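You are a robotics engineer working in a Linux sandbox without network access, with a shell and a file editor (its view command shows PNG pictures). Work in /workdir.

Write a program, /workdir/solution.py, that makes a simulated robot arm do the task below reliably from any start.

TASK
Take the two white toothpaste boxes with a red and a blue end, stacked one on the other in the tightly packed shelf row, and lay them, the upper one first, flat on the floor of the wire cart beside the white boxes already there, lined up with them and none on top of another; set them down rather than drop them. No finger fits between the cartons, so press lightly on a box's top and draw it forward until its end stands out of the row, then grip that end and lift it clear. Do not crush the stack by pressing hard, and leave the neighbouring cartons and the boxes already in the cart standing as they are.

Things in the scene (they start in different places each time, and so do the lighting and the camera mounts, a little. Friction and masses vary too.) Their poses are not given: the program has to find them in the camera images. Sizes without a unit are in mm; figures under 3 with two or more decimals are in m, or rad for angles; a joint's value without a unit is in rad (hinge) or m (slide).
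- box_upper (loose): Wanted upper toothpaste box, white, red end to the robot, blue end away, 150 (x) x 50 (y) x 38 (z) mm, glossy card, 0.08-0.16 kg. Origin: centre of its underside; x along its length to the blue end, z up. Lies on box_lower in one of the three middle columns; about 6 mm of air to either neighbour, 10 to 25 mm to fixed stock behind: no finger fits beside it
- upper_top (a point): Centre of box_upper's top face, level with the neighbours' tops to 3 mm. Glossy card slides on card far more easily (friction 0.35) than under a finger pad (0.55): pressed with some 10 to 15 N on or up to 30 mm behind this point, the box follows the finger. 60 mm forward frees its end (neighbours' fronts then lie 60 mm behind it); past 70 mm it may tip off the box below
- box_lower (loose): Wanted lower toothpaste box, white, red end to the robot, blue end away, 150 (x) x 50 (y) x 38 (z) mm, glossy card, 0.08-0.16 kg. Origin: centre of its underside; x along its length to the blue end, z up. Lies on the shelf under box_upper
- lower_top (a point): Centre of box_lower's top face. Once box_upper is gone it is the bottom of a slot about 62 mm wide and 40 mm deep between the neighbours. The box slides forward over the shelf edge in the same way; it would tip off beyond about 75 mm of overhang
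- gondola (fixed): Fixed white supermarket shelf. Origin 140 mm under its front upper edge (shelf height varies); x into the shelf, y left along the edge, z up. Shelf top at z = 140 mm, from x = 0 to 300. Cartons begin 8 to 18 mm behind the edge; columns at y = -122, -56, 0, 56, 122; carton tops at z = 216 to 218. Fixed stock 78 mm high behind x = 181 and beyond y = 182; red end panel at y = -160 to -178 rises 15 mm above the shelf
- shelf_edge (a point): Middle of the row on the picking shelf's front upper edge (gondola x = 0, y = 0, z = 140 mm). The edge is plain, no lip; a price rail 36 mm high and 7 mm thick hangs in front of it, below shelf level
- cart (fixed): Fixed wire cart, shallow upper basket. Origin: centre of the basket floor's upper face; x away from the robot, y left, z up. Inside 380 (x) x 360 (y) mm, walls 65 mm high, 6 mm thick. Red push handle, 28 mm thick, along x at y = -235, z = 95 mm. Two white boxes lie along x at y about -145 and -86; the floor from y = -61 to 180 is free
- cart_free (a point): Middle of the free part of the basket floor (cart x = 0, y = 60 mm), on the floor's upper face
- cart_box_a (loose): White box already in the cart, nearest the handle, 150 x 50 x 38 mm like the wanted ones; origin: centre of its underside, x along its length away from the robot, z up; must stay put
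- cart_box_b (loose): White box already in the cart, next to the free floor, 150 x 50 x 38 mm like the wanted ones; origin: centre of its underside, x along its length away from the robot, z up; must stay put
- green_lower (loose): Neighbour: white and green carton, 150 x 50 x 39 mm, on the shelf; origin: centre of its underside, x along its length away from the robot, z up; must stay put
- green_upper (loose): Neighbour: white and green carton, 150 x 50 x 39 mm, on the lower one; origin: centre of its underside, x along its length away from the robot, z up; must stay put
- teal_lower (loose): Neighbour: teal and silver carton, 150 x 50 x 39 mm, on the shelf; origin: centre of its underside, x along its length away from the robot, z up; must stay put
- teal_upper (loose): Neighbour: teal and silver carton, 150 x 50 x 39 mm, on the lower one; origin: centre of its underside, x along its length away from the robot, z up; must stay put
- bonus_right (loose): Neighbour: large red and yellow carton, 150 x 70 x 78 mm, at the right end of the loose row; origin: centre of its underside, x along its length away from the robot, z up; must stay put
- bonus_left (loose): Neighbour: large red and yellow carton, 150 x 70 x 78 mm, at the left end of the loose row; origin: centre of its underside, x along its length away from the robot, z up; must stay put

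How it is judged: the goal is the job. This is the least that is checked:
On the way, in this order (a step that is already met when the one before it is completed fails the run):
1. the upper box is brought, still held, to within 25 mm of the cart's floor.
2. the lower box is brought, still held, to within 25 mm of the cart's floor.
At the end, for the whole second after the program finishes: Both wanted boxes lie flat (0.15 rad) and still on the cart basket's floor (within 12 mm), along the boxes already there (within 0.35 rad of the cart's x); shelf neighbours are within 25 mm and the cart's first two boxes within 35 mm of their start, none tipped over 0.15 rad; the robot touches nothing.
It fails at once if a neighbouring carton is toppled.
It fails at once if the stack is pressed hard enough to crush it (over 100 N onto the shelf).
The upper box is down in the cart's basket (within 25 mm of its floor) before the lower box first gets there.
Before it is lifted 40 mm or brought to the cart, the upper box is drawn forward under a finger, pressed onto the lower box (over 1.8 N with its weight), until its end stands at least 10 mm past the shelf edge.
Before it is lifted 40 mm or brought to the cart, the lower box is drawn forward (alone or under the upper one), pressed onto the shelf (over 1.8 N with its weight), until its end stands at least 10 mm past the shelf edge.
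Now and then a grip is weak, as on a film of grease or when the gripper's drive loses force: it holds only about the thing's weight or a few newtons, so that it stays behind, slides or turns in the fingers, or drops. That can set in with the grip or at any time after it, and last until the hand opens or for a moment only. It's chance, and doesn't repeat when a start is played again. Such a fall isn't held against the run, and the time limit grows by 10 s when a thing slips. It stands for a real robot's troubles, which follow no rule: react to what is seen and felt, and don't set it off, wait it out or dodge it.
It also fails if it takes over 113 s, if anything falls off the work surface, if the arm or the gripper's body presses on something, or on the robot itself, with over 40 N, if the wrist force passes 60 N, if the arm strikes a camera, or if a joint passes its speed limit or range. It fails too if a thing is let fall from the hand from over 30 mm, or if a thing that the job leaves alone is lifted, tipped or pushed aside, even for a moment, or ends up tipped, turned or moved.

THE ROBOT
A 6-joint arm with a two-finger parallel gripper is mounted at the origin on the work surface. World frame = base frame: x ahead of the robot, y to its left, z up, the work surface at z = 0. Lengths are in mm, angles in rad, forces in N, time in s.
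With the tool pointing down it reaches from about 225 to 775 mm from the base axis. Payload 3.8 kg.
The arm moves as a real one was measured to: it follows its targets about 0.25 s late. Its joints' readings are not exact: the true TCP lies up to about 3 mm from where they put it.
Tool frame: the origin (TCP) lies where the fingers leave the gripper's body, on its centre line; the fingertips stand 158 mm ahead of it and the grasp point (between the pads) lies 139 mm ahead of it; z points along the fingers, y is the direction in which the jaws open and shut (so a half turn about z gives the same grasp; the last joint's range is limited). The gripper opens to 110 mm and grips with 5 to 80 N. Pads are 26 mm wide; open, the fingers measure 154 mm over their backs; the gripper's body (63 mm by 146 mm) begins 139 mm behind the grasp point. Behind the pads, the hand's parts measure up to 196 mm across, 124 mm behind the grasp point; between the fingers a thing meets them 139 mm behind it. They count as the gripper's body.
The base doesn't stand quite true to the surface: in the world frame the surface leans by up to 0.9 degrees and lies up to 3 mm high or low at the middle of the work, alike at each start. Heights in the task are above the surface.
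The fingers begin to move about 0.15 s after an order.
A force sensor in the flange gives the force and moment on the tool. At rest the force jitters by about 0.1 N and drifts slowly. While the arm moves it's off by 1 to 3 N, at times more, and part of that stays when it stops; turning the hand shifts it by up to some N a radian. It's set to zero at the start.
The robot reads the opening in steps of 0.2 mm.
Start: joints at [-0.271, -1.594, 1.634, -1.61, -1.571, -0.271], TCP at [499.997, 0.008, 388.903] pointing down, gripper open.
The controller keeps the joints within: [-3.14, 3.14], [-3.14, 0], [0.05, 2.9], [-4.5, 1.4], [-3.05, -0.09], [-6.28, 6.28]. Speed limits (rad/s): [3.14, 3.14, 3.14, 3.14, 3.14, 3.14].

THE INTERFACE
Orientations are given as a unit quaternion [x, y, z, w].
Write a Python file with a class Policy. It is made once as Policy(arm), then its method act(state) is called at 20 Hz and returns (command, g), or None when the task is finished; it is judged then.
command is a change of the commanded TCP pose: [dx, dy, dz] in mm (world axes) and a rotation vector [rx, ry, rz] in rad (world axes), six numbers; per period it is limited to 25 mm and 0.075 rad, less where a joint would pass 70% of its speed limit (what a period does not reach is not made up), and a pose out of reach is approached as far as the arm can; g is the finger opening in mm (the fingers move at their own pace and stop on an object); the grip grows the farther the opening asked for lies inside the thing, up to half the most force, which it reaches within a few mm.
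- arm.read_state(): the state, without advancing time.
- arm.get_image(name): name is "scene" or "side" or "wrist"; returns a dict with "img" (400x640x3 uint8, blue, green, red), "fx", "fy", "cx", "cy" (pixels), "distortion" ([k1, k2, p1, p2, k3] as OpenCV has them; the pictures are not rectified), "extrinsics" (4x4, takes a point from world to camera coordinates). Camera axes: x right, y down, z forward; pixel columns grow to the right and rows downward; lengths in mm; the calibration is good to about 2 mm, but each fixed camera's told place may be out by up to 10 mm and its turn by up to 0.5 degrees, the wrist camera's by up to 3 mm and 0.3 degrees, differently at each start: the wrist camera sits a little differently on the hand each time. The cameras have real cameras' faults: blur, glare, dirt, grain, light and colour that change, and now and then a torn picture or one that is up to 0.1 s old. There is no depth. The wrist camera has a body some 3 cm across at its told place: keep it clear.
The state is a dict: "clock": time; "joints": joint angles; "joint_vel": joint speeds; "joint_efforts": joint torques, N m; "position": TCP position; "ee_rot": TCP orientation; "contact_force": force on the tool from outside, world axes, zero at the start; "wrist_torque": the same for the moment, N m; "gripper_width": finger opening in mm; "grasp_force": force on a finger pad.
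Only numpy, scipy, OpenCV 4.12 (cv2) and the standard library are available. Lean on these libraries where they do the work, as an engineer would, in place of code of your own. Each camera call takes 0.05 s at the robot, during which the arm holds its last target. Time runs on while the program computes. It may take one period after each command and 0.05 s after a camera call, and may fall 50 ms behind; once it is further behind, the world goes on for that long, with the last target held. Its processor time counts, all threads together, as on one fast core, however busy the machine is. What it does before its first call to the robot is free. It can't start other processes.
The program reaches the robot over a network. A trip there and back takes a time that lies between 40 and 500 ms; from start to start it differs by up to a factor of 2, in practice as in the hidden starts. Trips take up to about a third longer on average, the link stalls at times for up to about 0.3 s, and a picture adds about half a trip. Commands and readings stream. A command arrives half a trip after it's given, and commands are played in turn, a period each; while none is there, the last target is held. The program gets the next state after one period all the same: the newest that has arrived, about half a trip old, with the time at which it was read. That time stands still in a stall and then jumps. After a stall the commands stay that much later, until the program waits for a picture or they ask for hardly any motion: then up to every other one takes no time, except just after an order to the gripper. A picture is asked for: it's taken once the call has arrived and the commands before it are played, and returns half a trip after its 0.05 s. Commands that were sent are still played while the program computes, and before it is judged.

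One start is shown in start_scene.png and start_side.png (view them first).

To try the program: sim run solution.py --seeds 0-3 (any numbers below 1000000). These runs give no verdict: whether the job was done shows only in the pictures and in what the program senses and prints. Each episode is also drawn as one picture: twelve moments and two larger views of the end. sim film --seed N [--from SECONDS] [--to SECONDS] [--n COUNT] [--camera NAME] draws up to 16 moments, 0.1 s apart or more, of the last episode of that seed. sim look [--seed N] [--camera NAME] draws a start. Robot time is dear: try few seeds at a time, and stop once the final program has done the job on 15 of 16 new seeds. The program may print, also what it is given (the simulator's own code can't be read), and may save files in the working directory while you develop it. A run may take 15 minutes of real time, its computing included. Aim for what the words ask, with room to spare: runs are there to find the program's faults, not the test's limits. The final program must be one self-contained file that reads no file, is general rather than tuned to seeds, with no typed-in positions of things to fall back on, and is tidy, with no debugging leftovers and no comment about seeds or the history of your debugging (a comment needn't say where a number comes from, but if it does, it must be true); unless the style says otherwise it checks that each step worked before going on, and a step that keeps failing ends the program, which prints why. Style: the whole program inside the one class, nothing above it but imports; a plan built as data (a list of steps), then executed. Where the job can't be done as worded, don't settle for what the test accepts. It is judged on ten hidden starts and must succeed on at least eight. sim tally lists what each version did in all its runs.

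View /workdir/start_scene.png

View /workdir/start_side.png

```bash
cd /workdir; ls -la; sim --help; sim run --help; sim film --help; sim look --help; nproc; python3 -c "import cv2,scipy;print(cv2.__version__,scipy.__version__)"
```

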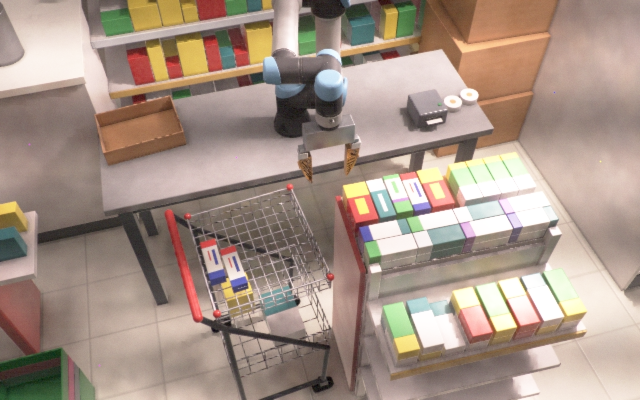

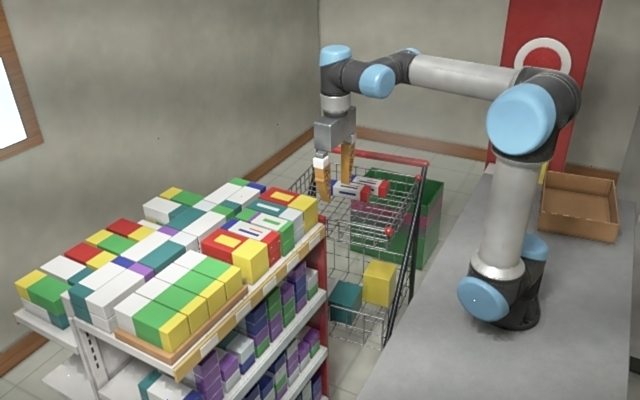

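```text
total 716
drwxr-xr-x  3 agent agent   4096 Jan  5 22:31 .
drwxr-xr-x 23 root  root    4096 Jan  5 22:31 ..
drwxr-xr-x  2 agent agent   4096 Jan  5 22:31 pics
-rw-r--r--  1 agent agent 394296 Jan  1  1970 start_scene.png
-rw-r--r--  1 agent agent 322862 Jan  1  1970 start_side.png
usage: sim [-h] {run,look,film,tally} ...

positional arguments:
  {run,look,film,tally}

options:
  -h, --help            show this help message and exit
usage: sim run [-h] [--seeds SEEDS] [--film] program

positional arguments:
  program

options:
  -h, --help     show this help message and exit
  --seeds SEEDS
  --film
usage: sim film [-h] [--seed SEED] [--from START] [--to STOP] [--n N]
                [--camera CAMERA]

options:
  -h, --help       show this help message and exit
  --seed SEED
  --from START
  --to STOP
  --n N
  --camera CAMERA
usage: sim look [-h] [--seed SEED] [--camera CAMERA]

options:
  -h, --help       show this help message and exit
  --seed SEED
  --camera CAMERA
4
4.12.0 1.16.1
```

```bash
cd /workdir; mkdir -p d; cat > probe.py <<'E'
import numpy as np, cv2, pickle, time, os
class Policy:
    def __init__(s, arm):
        s.arm=arm
    def act(s, st):
        np.set_printoptions(precision=3,suppress=True)
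        print(st)
        out={}
        for n in ('scene','side','wrist'):
            im=s.arm.get_image(n); out[n]=im
            E=np.array(im['extrinsics'])
            print(n,{k:v for k,v in im.items() if k not in('img','extrinsics')}, np.linalg.inv(E), s.arm.read_state()['clock'])
        out['st']=st
        pickle.dump(out,open('d/p%d.pkl'%len(os.listdir('d')),'wb'))
        return None
E
sim run probe.py --seeds 0; sim look --seed 0 --camera wrist; sim look --seed 1; ls pics d
```

```text
seed 0: ran (2.53 s)
  peaks (forces smoothed over 0.04 s; joint_speed as a share of its limit): {'wrist_N': 0.02, 'joint_speed': 0.0}
  printed:
    {'clock': 0.0, 'joints': array([-0.271, -1.594,  1.634, -1.61 , -1.571, -0.271]), 'joint_vel': array([ 0.001, -0.001, -0.002, -0.001, -0.002,  0.   ]), 'joint_efforts': array([ -0.208, -23.514, -24.557,  -2.811,  -0.029,   0.002]), 'position': array([499.994,   0.005, 388.901]), 'ee_rot': array([ 0.,  1., -0.,  0.]), 'contact_force': array([0., 0., 0.]), 'wrist_torque': array([-0.   , -0.001,  0.001]), 'grasp_force': 0.0, 'gripper_width': 110.544}
    scene {'fx': 604.8, 'fy': 604.8, 'cx': 310.6, 'cy': 207.8, 'distortion': array([0.018, 0.   , 0.   , 0.   , 0.   ])} [[   0.253    0.77    -0.586 1688.953]
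     [   0.967   -0.191    0.166 -366.714]
     [   0.016   -0.609   -0.793 1680.142]
     [   0.       0.       0.       1.   ]] 0.2667
    side {'fx': 535.28, 'fy': 535.28, 'cx': 319.5, 'cy': 199.5, 'distortion': array([0., 0., 0., 0., 0.])} [[  -0.874   -0.257    0.413  -85.261]
     [  -0.486    0.442   -0.754 1136.401]
     [   0.011   -0.859   -0.511  943.455]
     [   0.       0.       0.       1.   ]] 0.6917
    wrist {'fx': 255.8888888888889, 'fy': 269.55555555555554, 'cx': 319.5, 'cy': 199.5, 'distortion': array([0.011, 0.001, 0.   , 0.   , 0.   ])} [[  0.001  -0.976  -0.219 571.95 ]
     [ -1.     -0.001  -0.    -23.895]
     [  0.      0.219  -0.976 452.433]
     [  0.      0.      0.      1.   ]] 1.075
1 run
picture: /workdir/pics/look_1.png
picture: /workdir/pics/look_2.png
d:
p0.pkl

pics:
look_1.png
look_2.png
```

View /workdir/pics/look_1.png

View /workdir/pics/look_2.png

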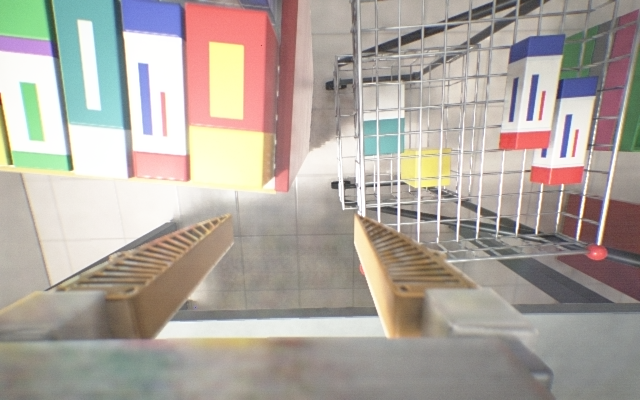

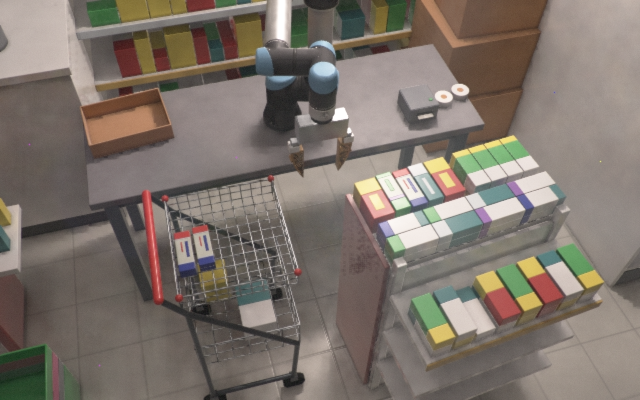

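```bash
cd /workdir; rm d/*; cat > probe.py <<'E'
import numpy as np, cv2, pickle, time, os
class Policy:
    def __init__(s, arm):
        s.arm=arm; s.g=s.run(); s.p=np.array([500,0,388.9]); s.w=110
    def act(s, st):
        s.st=st
        return next(s.g,None)
    def go(s,p):
        p=np.array(p,float); n=int(np.linalg.norm(p-s.p)/10)+5; p0=s.p.copy()
        for i in range(1,n+1):
            u=i/n; q=p0+(p-p0)*(3*u*u-2*u**3); d=q-s.p; s.p=q
            yield (list(d)+[0,0,0], s.w)
        for i in range(12): yield ([0]*6,s.w)
    def run(s):
        out=[]
        def snap(n):
            t=s.arm.read_state()['clock']
            im=s.arm.get_image(n); im['name']=n; im['st']=s.arm.read_state(); out.append(im); print(n,t,im['st']['clock'],im['st']['position'])
        snap('scene');snap('side');snap('wrist')
        s.w=0
        yield from s.go([500,130,420]); snap('wrist')
        yield from s.go([500,-200,400]); snap('wrist')
        pickle.dump(out,open('d/p%d.pkl'%int(abs(out[0]['extrinsics'][0][3])*100),'wb'))
        print(int(abs(out[0]['extrinsics'][0][3])*100))
E
sim run probe.py --seeds 0-5; cat > mont.py <<'E'
import pickle,glob,cv2,numpy as np
fs=sorted(glob.glob('d/p*.pkl'));print(fs)
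for k in (0,3):
  cv2.imwrite('pics/m%d.png'%k,np.vstack([np.hstack([v['img'] for v in pickle.load(open(f,'rb'))[2:]]) for f in fs[k:k+3]]))
E
python3 mont.py
```

View /workdir/pics/m0.png

View /workdir/pics/m3.png

```text
seed 0: ran (7.43 s)
  peaks (forces smoothed over 0.04 s; joint_speed as a share of its limit): {'wrist_N': 0.82, 'joint_speed': 0.15}
  printed:
    scene 0.0 0.2667 [4.99995912e+02 8.39681311e-03 3.88895582e+02]
    side 0.2667 0.6917 [4.99994070e+02 1.11949322e-02 3.88906063e+02]
    wrist 0.6917 1.075 [4.99998803e+02 9.87838784e-03 3.88901482e+02]
    wrist 2.6 3.075 [500.00179623 129.95960621 419.9919389 ]
    wrist 5.5917 6.0167 [ 499.99972526 -199.92792753  400.00399513]
    9826
seed 1: ran (6.72 s)
  peaks (forces smoothed over 0.04 s; joint_speed as a share of its limit): {'wrist_N': 0.85, 'joint_speed': 0.16}
  printed:
    scene 0.0 0.1917 [4.99998803e+02 9.87838784e-03 3.88901482e+02]
    side 0.1917 0.4167 [4.99996191e+02 4.60488849e-03 3.88907263e+02]
    wrist 0.4167 0.75 [4.99996681e+02 4.46852094e-03 3.88900282e+02]
    wrist 2.25 2.5417 [499.99915936 129.91172911 419.98749897]
    wrist 5.0 5.35 [ 499.99723642 -199.92107858  399.99689134]
    11532
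seed 2: ran (6.85 s)
  peaks (forces smoothed over 0.04 s; joint_speed as a share of its limit): {'wrist_N': 0.86, 'joint_speed': 0.16}
  printed:
    scene 0.0 0.2667 [4.99998803e+02 1.58783735e-02 3.88901482e+02]
    side 0.2667 0.55 [4.99996681e+02 4.46852094e-03 3.88900282e+02]
    wrist 0.55 0.8333 [4.99998803e+02 9.87838784e-03 3.88901482e+02]
    wrist 2.3167 2.6333 [500.00353178 129.89971879 419.97091132]
    wrist 5.1417 5.475 [ 500.00082375 -199.92370438  400.00399512]
    9239
seed 3: ran (7.32 s)
  peaks (forces smoothed over 0.04 s; joint_speed as a share of its limit): {'wrist_N': 0.86, 'joint_speed': 0.16}
  printed:
    scene 0.0 0.2917 [5.00001693e+02 1.73600019e-02 3.88907383e+02]
    side 0.2917 0.6417 [4.99995601e+02 8.48338225e-03 3.88907263e+02]
    wrist 0.6417 1.0667 [5.00001103e+02 9.23852101e-03 3.88907383e+02]
    wrist 2.575 2.975 [500.00197295 129.90571882 419.97091132]
    wrist 5.4917 5.9167 [ 500.00014534 -199.91818065  400.00279515]
    7766
seed 4: ran (7.63 s)
  peaks (forces smoothed over 0.04 s; joint_speed as a share of its limit): {'wrist_N': 1.03, 'joint_speed': 0.15}
  printed:
    scene 0.0 0.3333 [4.99998803e+02 9.87838784e-03 3.88901482e+02]
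    side 0.3333 0.8583 [4.99998803e+02 3.87840221e-03 3.88901482e+02]
    wrist 0.8583 1.2667 [4.99998803e+02 3.87840221e-03 3.88901482e+02]
    wrist 2.75 3.15 [500.0054791  129.85180522 419.96417072]
    wrist 5.7 6.1833 [ 500.00250526 -199.84737988  400.00456825]
    10112
seed 5: ran (7.48 s)
  peaks (forces smoothed over 0.04 s; joint_speed as a share of its limit): {'wrist_N': 0.84, 'joint_speed': 0.16}
  printed:
    scene 0.0 0.4333 [4.99998803e+02 9.87838784e-03 3.88901482e+02]
    side 0.4333 0.8583 [4.99994381e+02 5.10843821e-03 3.88894382e+02]
    wrist 0.8583 1.2083 [4.99996992e+02 1.03819573e-02 3.88888602e+02]
    wrist 2.7 3.0667 [500.00219338 129.89374255 419.97219804]
    wrist 5.5833 6.0583 [ 500.00361351 -199.94901524  400.00448547]
    7546
seed 0 drawn, picture: /workdir/pics/film_7_0.png
seed 1 drawn, picture: /workdir/pics/film_7_1.png
seed 2 drawn, picture: /workdir/pics/film_7_2.png
seed 3 drawn, picture: /workdir/pics/film_7_3.png
seed 4 drawn, picture: /workdir/pics/film_7_4.png
seed 5 drawn, picture: /workdir/pics/film_7_5.png
6 run
['d/p10112.pkl', 'd/p11532.pkl', 'd/p7546.pkl', 'd/p7766.pkl', 'd/p9239.pkl', 'd/p9826.pkl']
```

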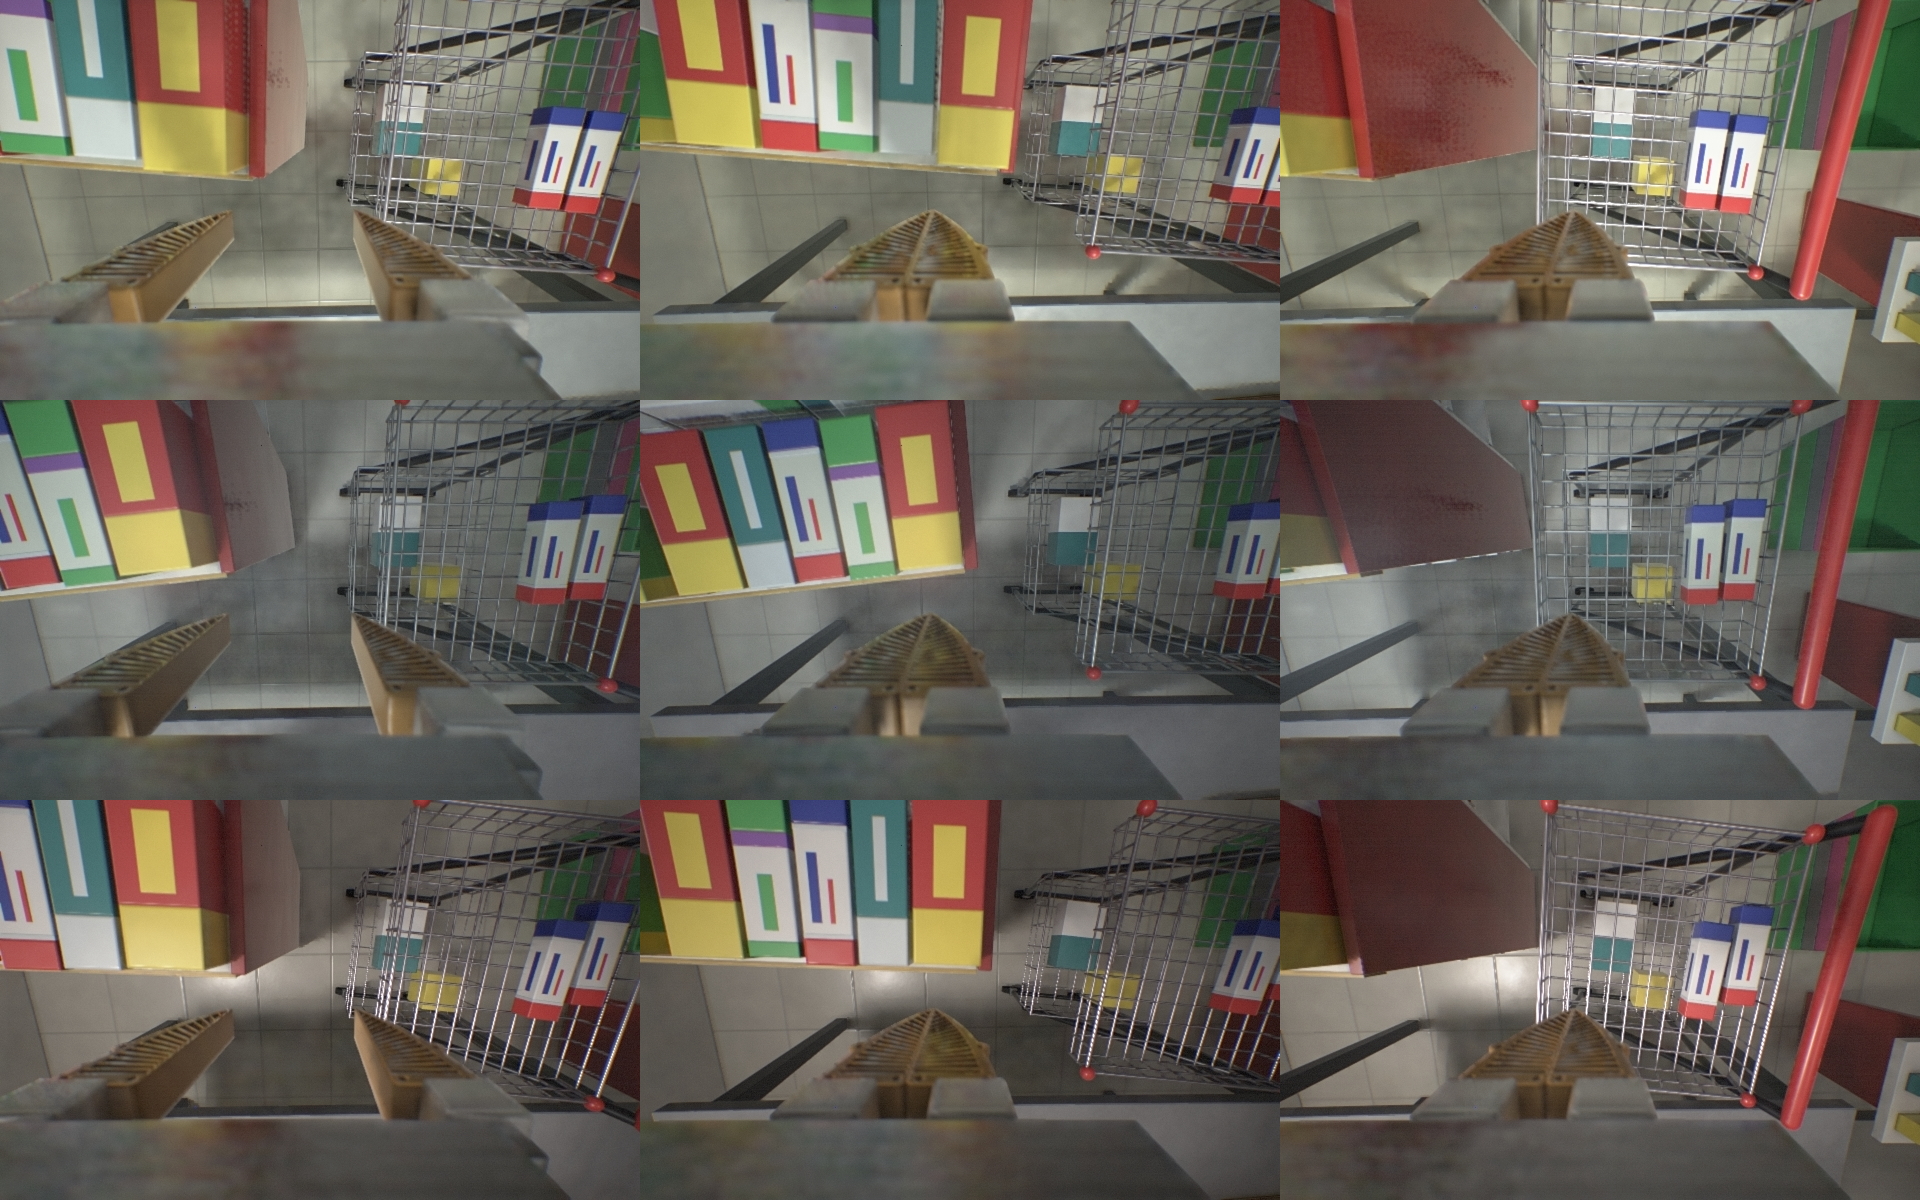

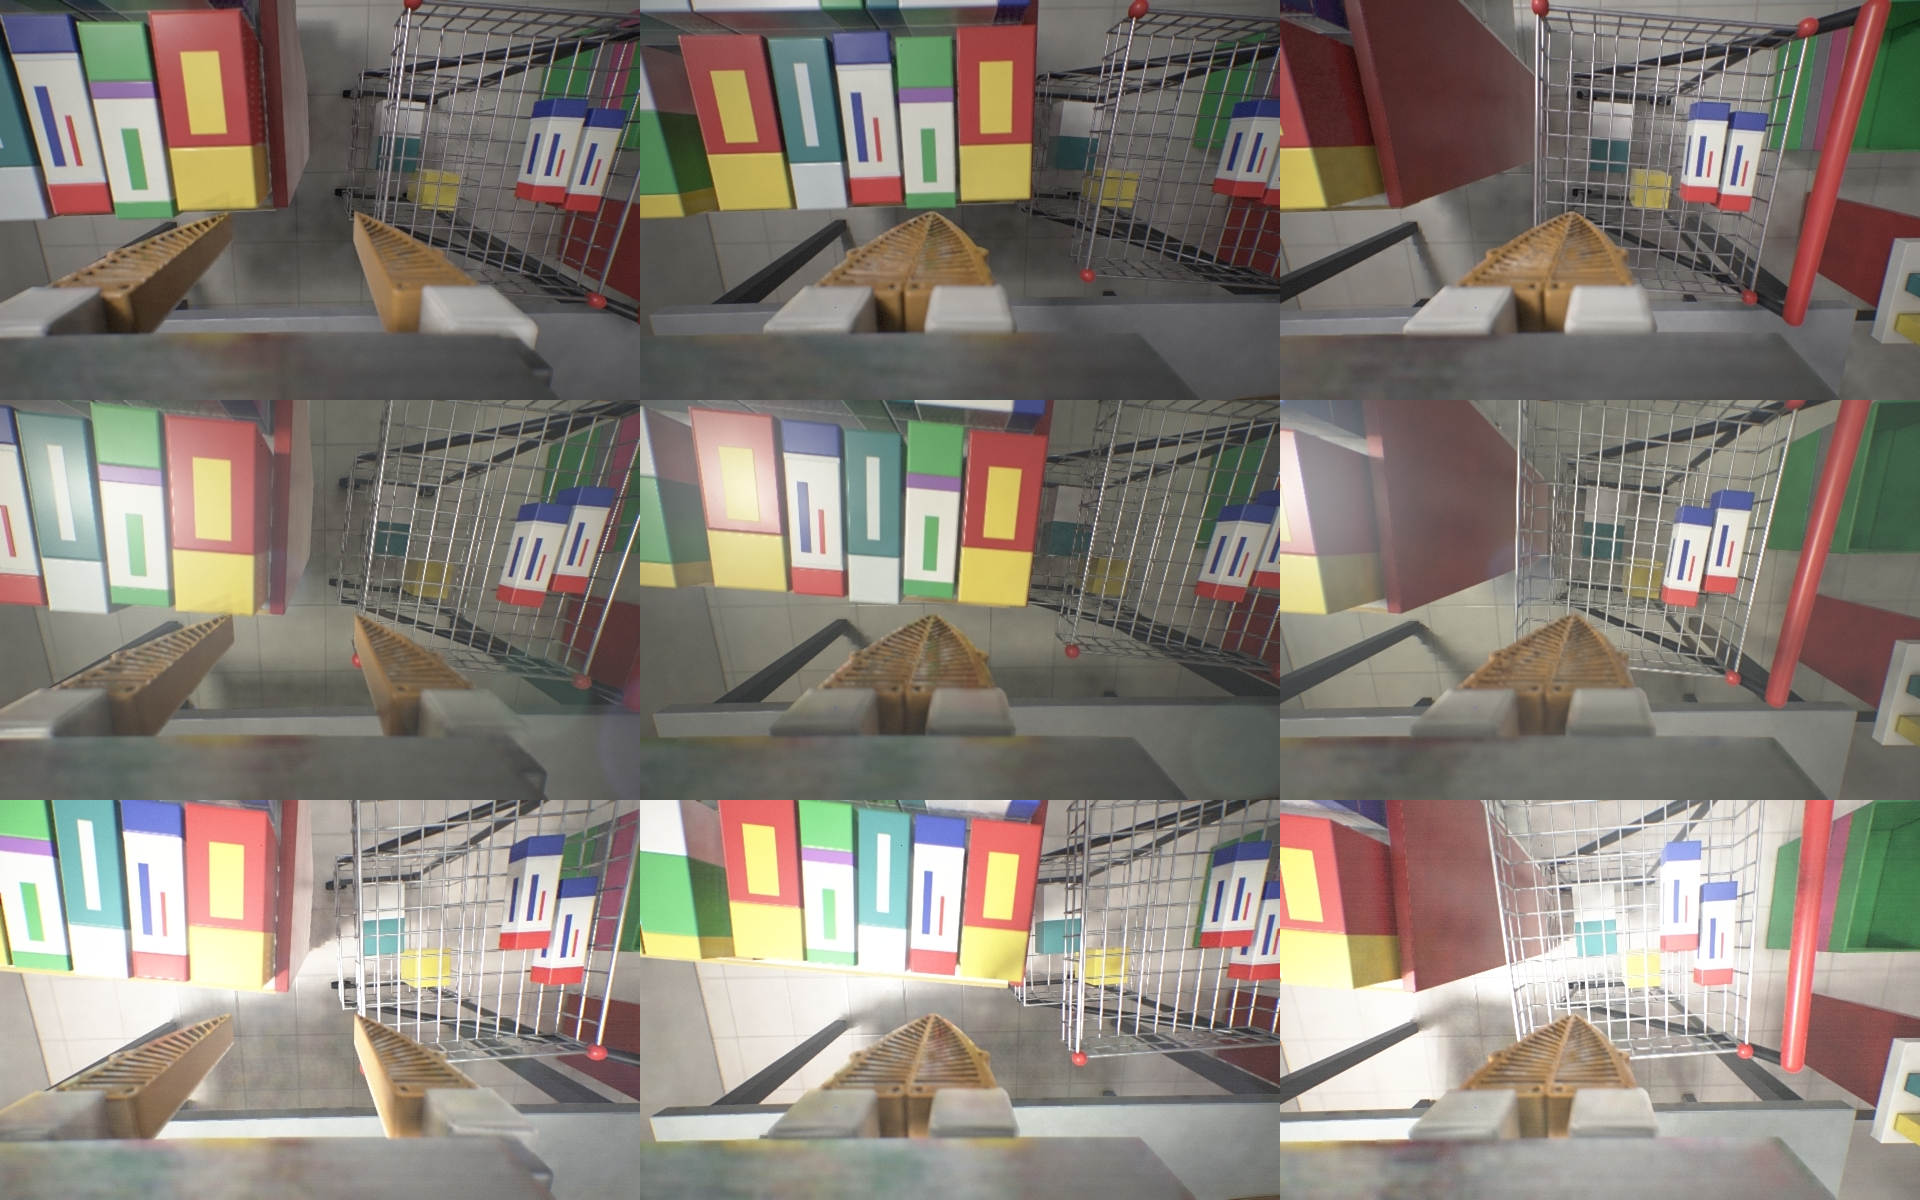

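```bash
cd /workdir; cat > u.py <<'E'
import pickle,glob,cv2,numpy as np
np.set_printoptions(precision=2,suppress=True,linewidth=150)
def K(v): return np.array([[v['fx'],0,v['cx']],[0,v['fy'],v['cy']],[0,0,1]])
def ray(v,px):
    n=cv2.undistortPoints(np.array([[px]],float),K(v),np.array(v['distortion']))[0,0]
    T=np.linalg.inv(v['extrinsics']); d=T[:3,:3]@np.r_[n,1]; return T[:3,3],d/np.linalg.norm(d)
def tri(*o):
    A=0;b=0
    for v,p in o:
        c,d=ray(v,p);M=np.eye(3)-np.outer(d,d);A=A+M;b=b+M@c
    return np.linalg.solve(A,b)
def proj(v,P):
    E=np.array(v['extrinsics']);return cv2.projectPoints(np.array(P,float).reshape(-1,3),cv2.Rodrigues(E[:3,:3])[0],E[:3,3],K(v),np.array(v['distortion']))[0][:,0]
def ortho(v,z,x0,x1,y0,y1,s):
    X,Y=np.meshgrid(np.arange(x1,x0,-s),np.arange(y1,y0,-s),indexing='ij')
    p=proj(v,np.c_[X.ravel(),Y.ravel(),np.full(X.size,z)]).reshape(*X.shape,2).astype('f4')
    return cv2.remap(v['img'],p,None,cv2.INTER_CUBIC)
E
cat > a.py <<'E'
from u import *
V=pickle.load(open('d/p7766.pkl','rb'))
print('red front',tri((V[2],(80,199)),(V[3],(232,191))))
print('blue',tri((V[2],(41,35)),(V[3],(221,48))))
print('cart b blue',tri((V[2],(562,108)),(V[4],(429,110))))
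print('cart b red',tri((V[2],(542,192)),(V[4],(420,193))))
print('ball',tri((V[2],(596,300)),(V[4],(469,297))), tri((V[3],(498,8)),(V[4],(260,5))))
V2=pickle.load(open('d/p10112.pkl','rb'))
print('yellow',tri((V2[2],(137,101)),(V2[3],(300,104))))
print('cart b red',tri((V2[2],(540,201)),(V2[4],(422,201))))
V2=pickle.load(open('d/p9826.pkl','rb'))
print('red',tri((V2[2],(160,167)),(V2[3],(292,162))))
print('cart b red',tri((V2[2],(528,140)),(V2[4],(400,142))))
cv2.imwrite('pics/a.png',np.hstack([cv2.resize(V[3]['img'][10:240,150:330],None,fx=5,fy=5,interpolation=cv2.INTER_CUBIC),cv2.resize(V[4]['img'][60:290,340:520],None,fx=5,fy=5,interpolation=cv2.INTER_CUBIC)]))
from scipy.spatial.transform import Rotation as R
for f in sorted(glob.glob('d/p*')):
  for v in pickle.load(open(f,'rb'))[2:4]:
    T=np.linalg.inv(v['extrinsics']); r=R.from_quat(v['st']['ee_rot']); print(r.inv().apply(T[:3,3]-v['st']['position']), (r.inv()*R.from_matrix(T[:3,:3])).as_rotvec(),v['fx'],v['st']['gripper_width'],proj(v,v['st']['position']+[13,0,-158]))
E
python3 a.py
```

View /workdir/pics/a.png

```text
red front [520.59 197.68 218.74]
blue [647.95 195.92 224.9 ]
cart b blue [ 615.47 -399.35   31.95]
cart b red [ 487.18 -398.24   26.68]
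ball [ 325.63 -476.79   72.4 ] [ 739.52 -143.95   73.63]
yellow [601.12 123.84 232.29]
cart b red [ 470.56 -407.12   15.85]
red [546.76 136.82 192.7 ]
cart b red [ 568.85 -356.6    31.23]
[-71.95 -23.9  -63.53] [-0.17  0.17 -1.56] 255.8888888888889 110.544 [[292.69 210.2 ]]
[-71.96 -24.13 -63.47] [-0.17  0.17 -1.56] 255.8888888888889 0.392 [[292.42 210.23]]
[-71.95 -23.9  -63.53] [-0.17  0.17 -1.56] 255.8888888888889 110.544 [[292.69 210.2 ]]
[-71.96 -24.07 -63.48] [-0.17  0.17 -1.56] 255.8888888888889 0.392 [[292.5  210.23]]
[-71.95 -23.91 -63.55] [-0.17  0.17 -1.56] 255.8888888888889 110.544 [[292.68 210.2 ]]
[-71.96 -24.09 -63.49] [-0.17  0.17 -1.56] 255.8888888888889 0.392 [[292.47 210.22]]
[-71.95 -23.91 -63.52] [-0.17  0.17 -1.56] 255.8888888888889 110.544 [[292.68 210.2 ]]
[-71.96 -24.12 -63.49] [-0.17  0.17 -1.56] 255.8888888888889 0.392 [[292.44 210.22]]
[-71.95 -23.91 -63.53] [-0.17  0.17 -1.56] 255.8888888888889 110.544 [[292.68 210.2 ]]
[-71.96 -24.05 -63.5 ] [-0.17  0.17 -1.56] 255.8888888888889 0.392 [[292.51 210.21]]
[-71.95 -23.91 -63.53] [-0.17  0.17 -1.56] 255.8888888888889 110.544 [[292.68 210.2 ]]
[-71.96 -24.07 -63.49] [-0.17  0.17 -1.56] 255.8888888888889 0.392 [[292.49 210.22]]
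```

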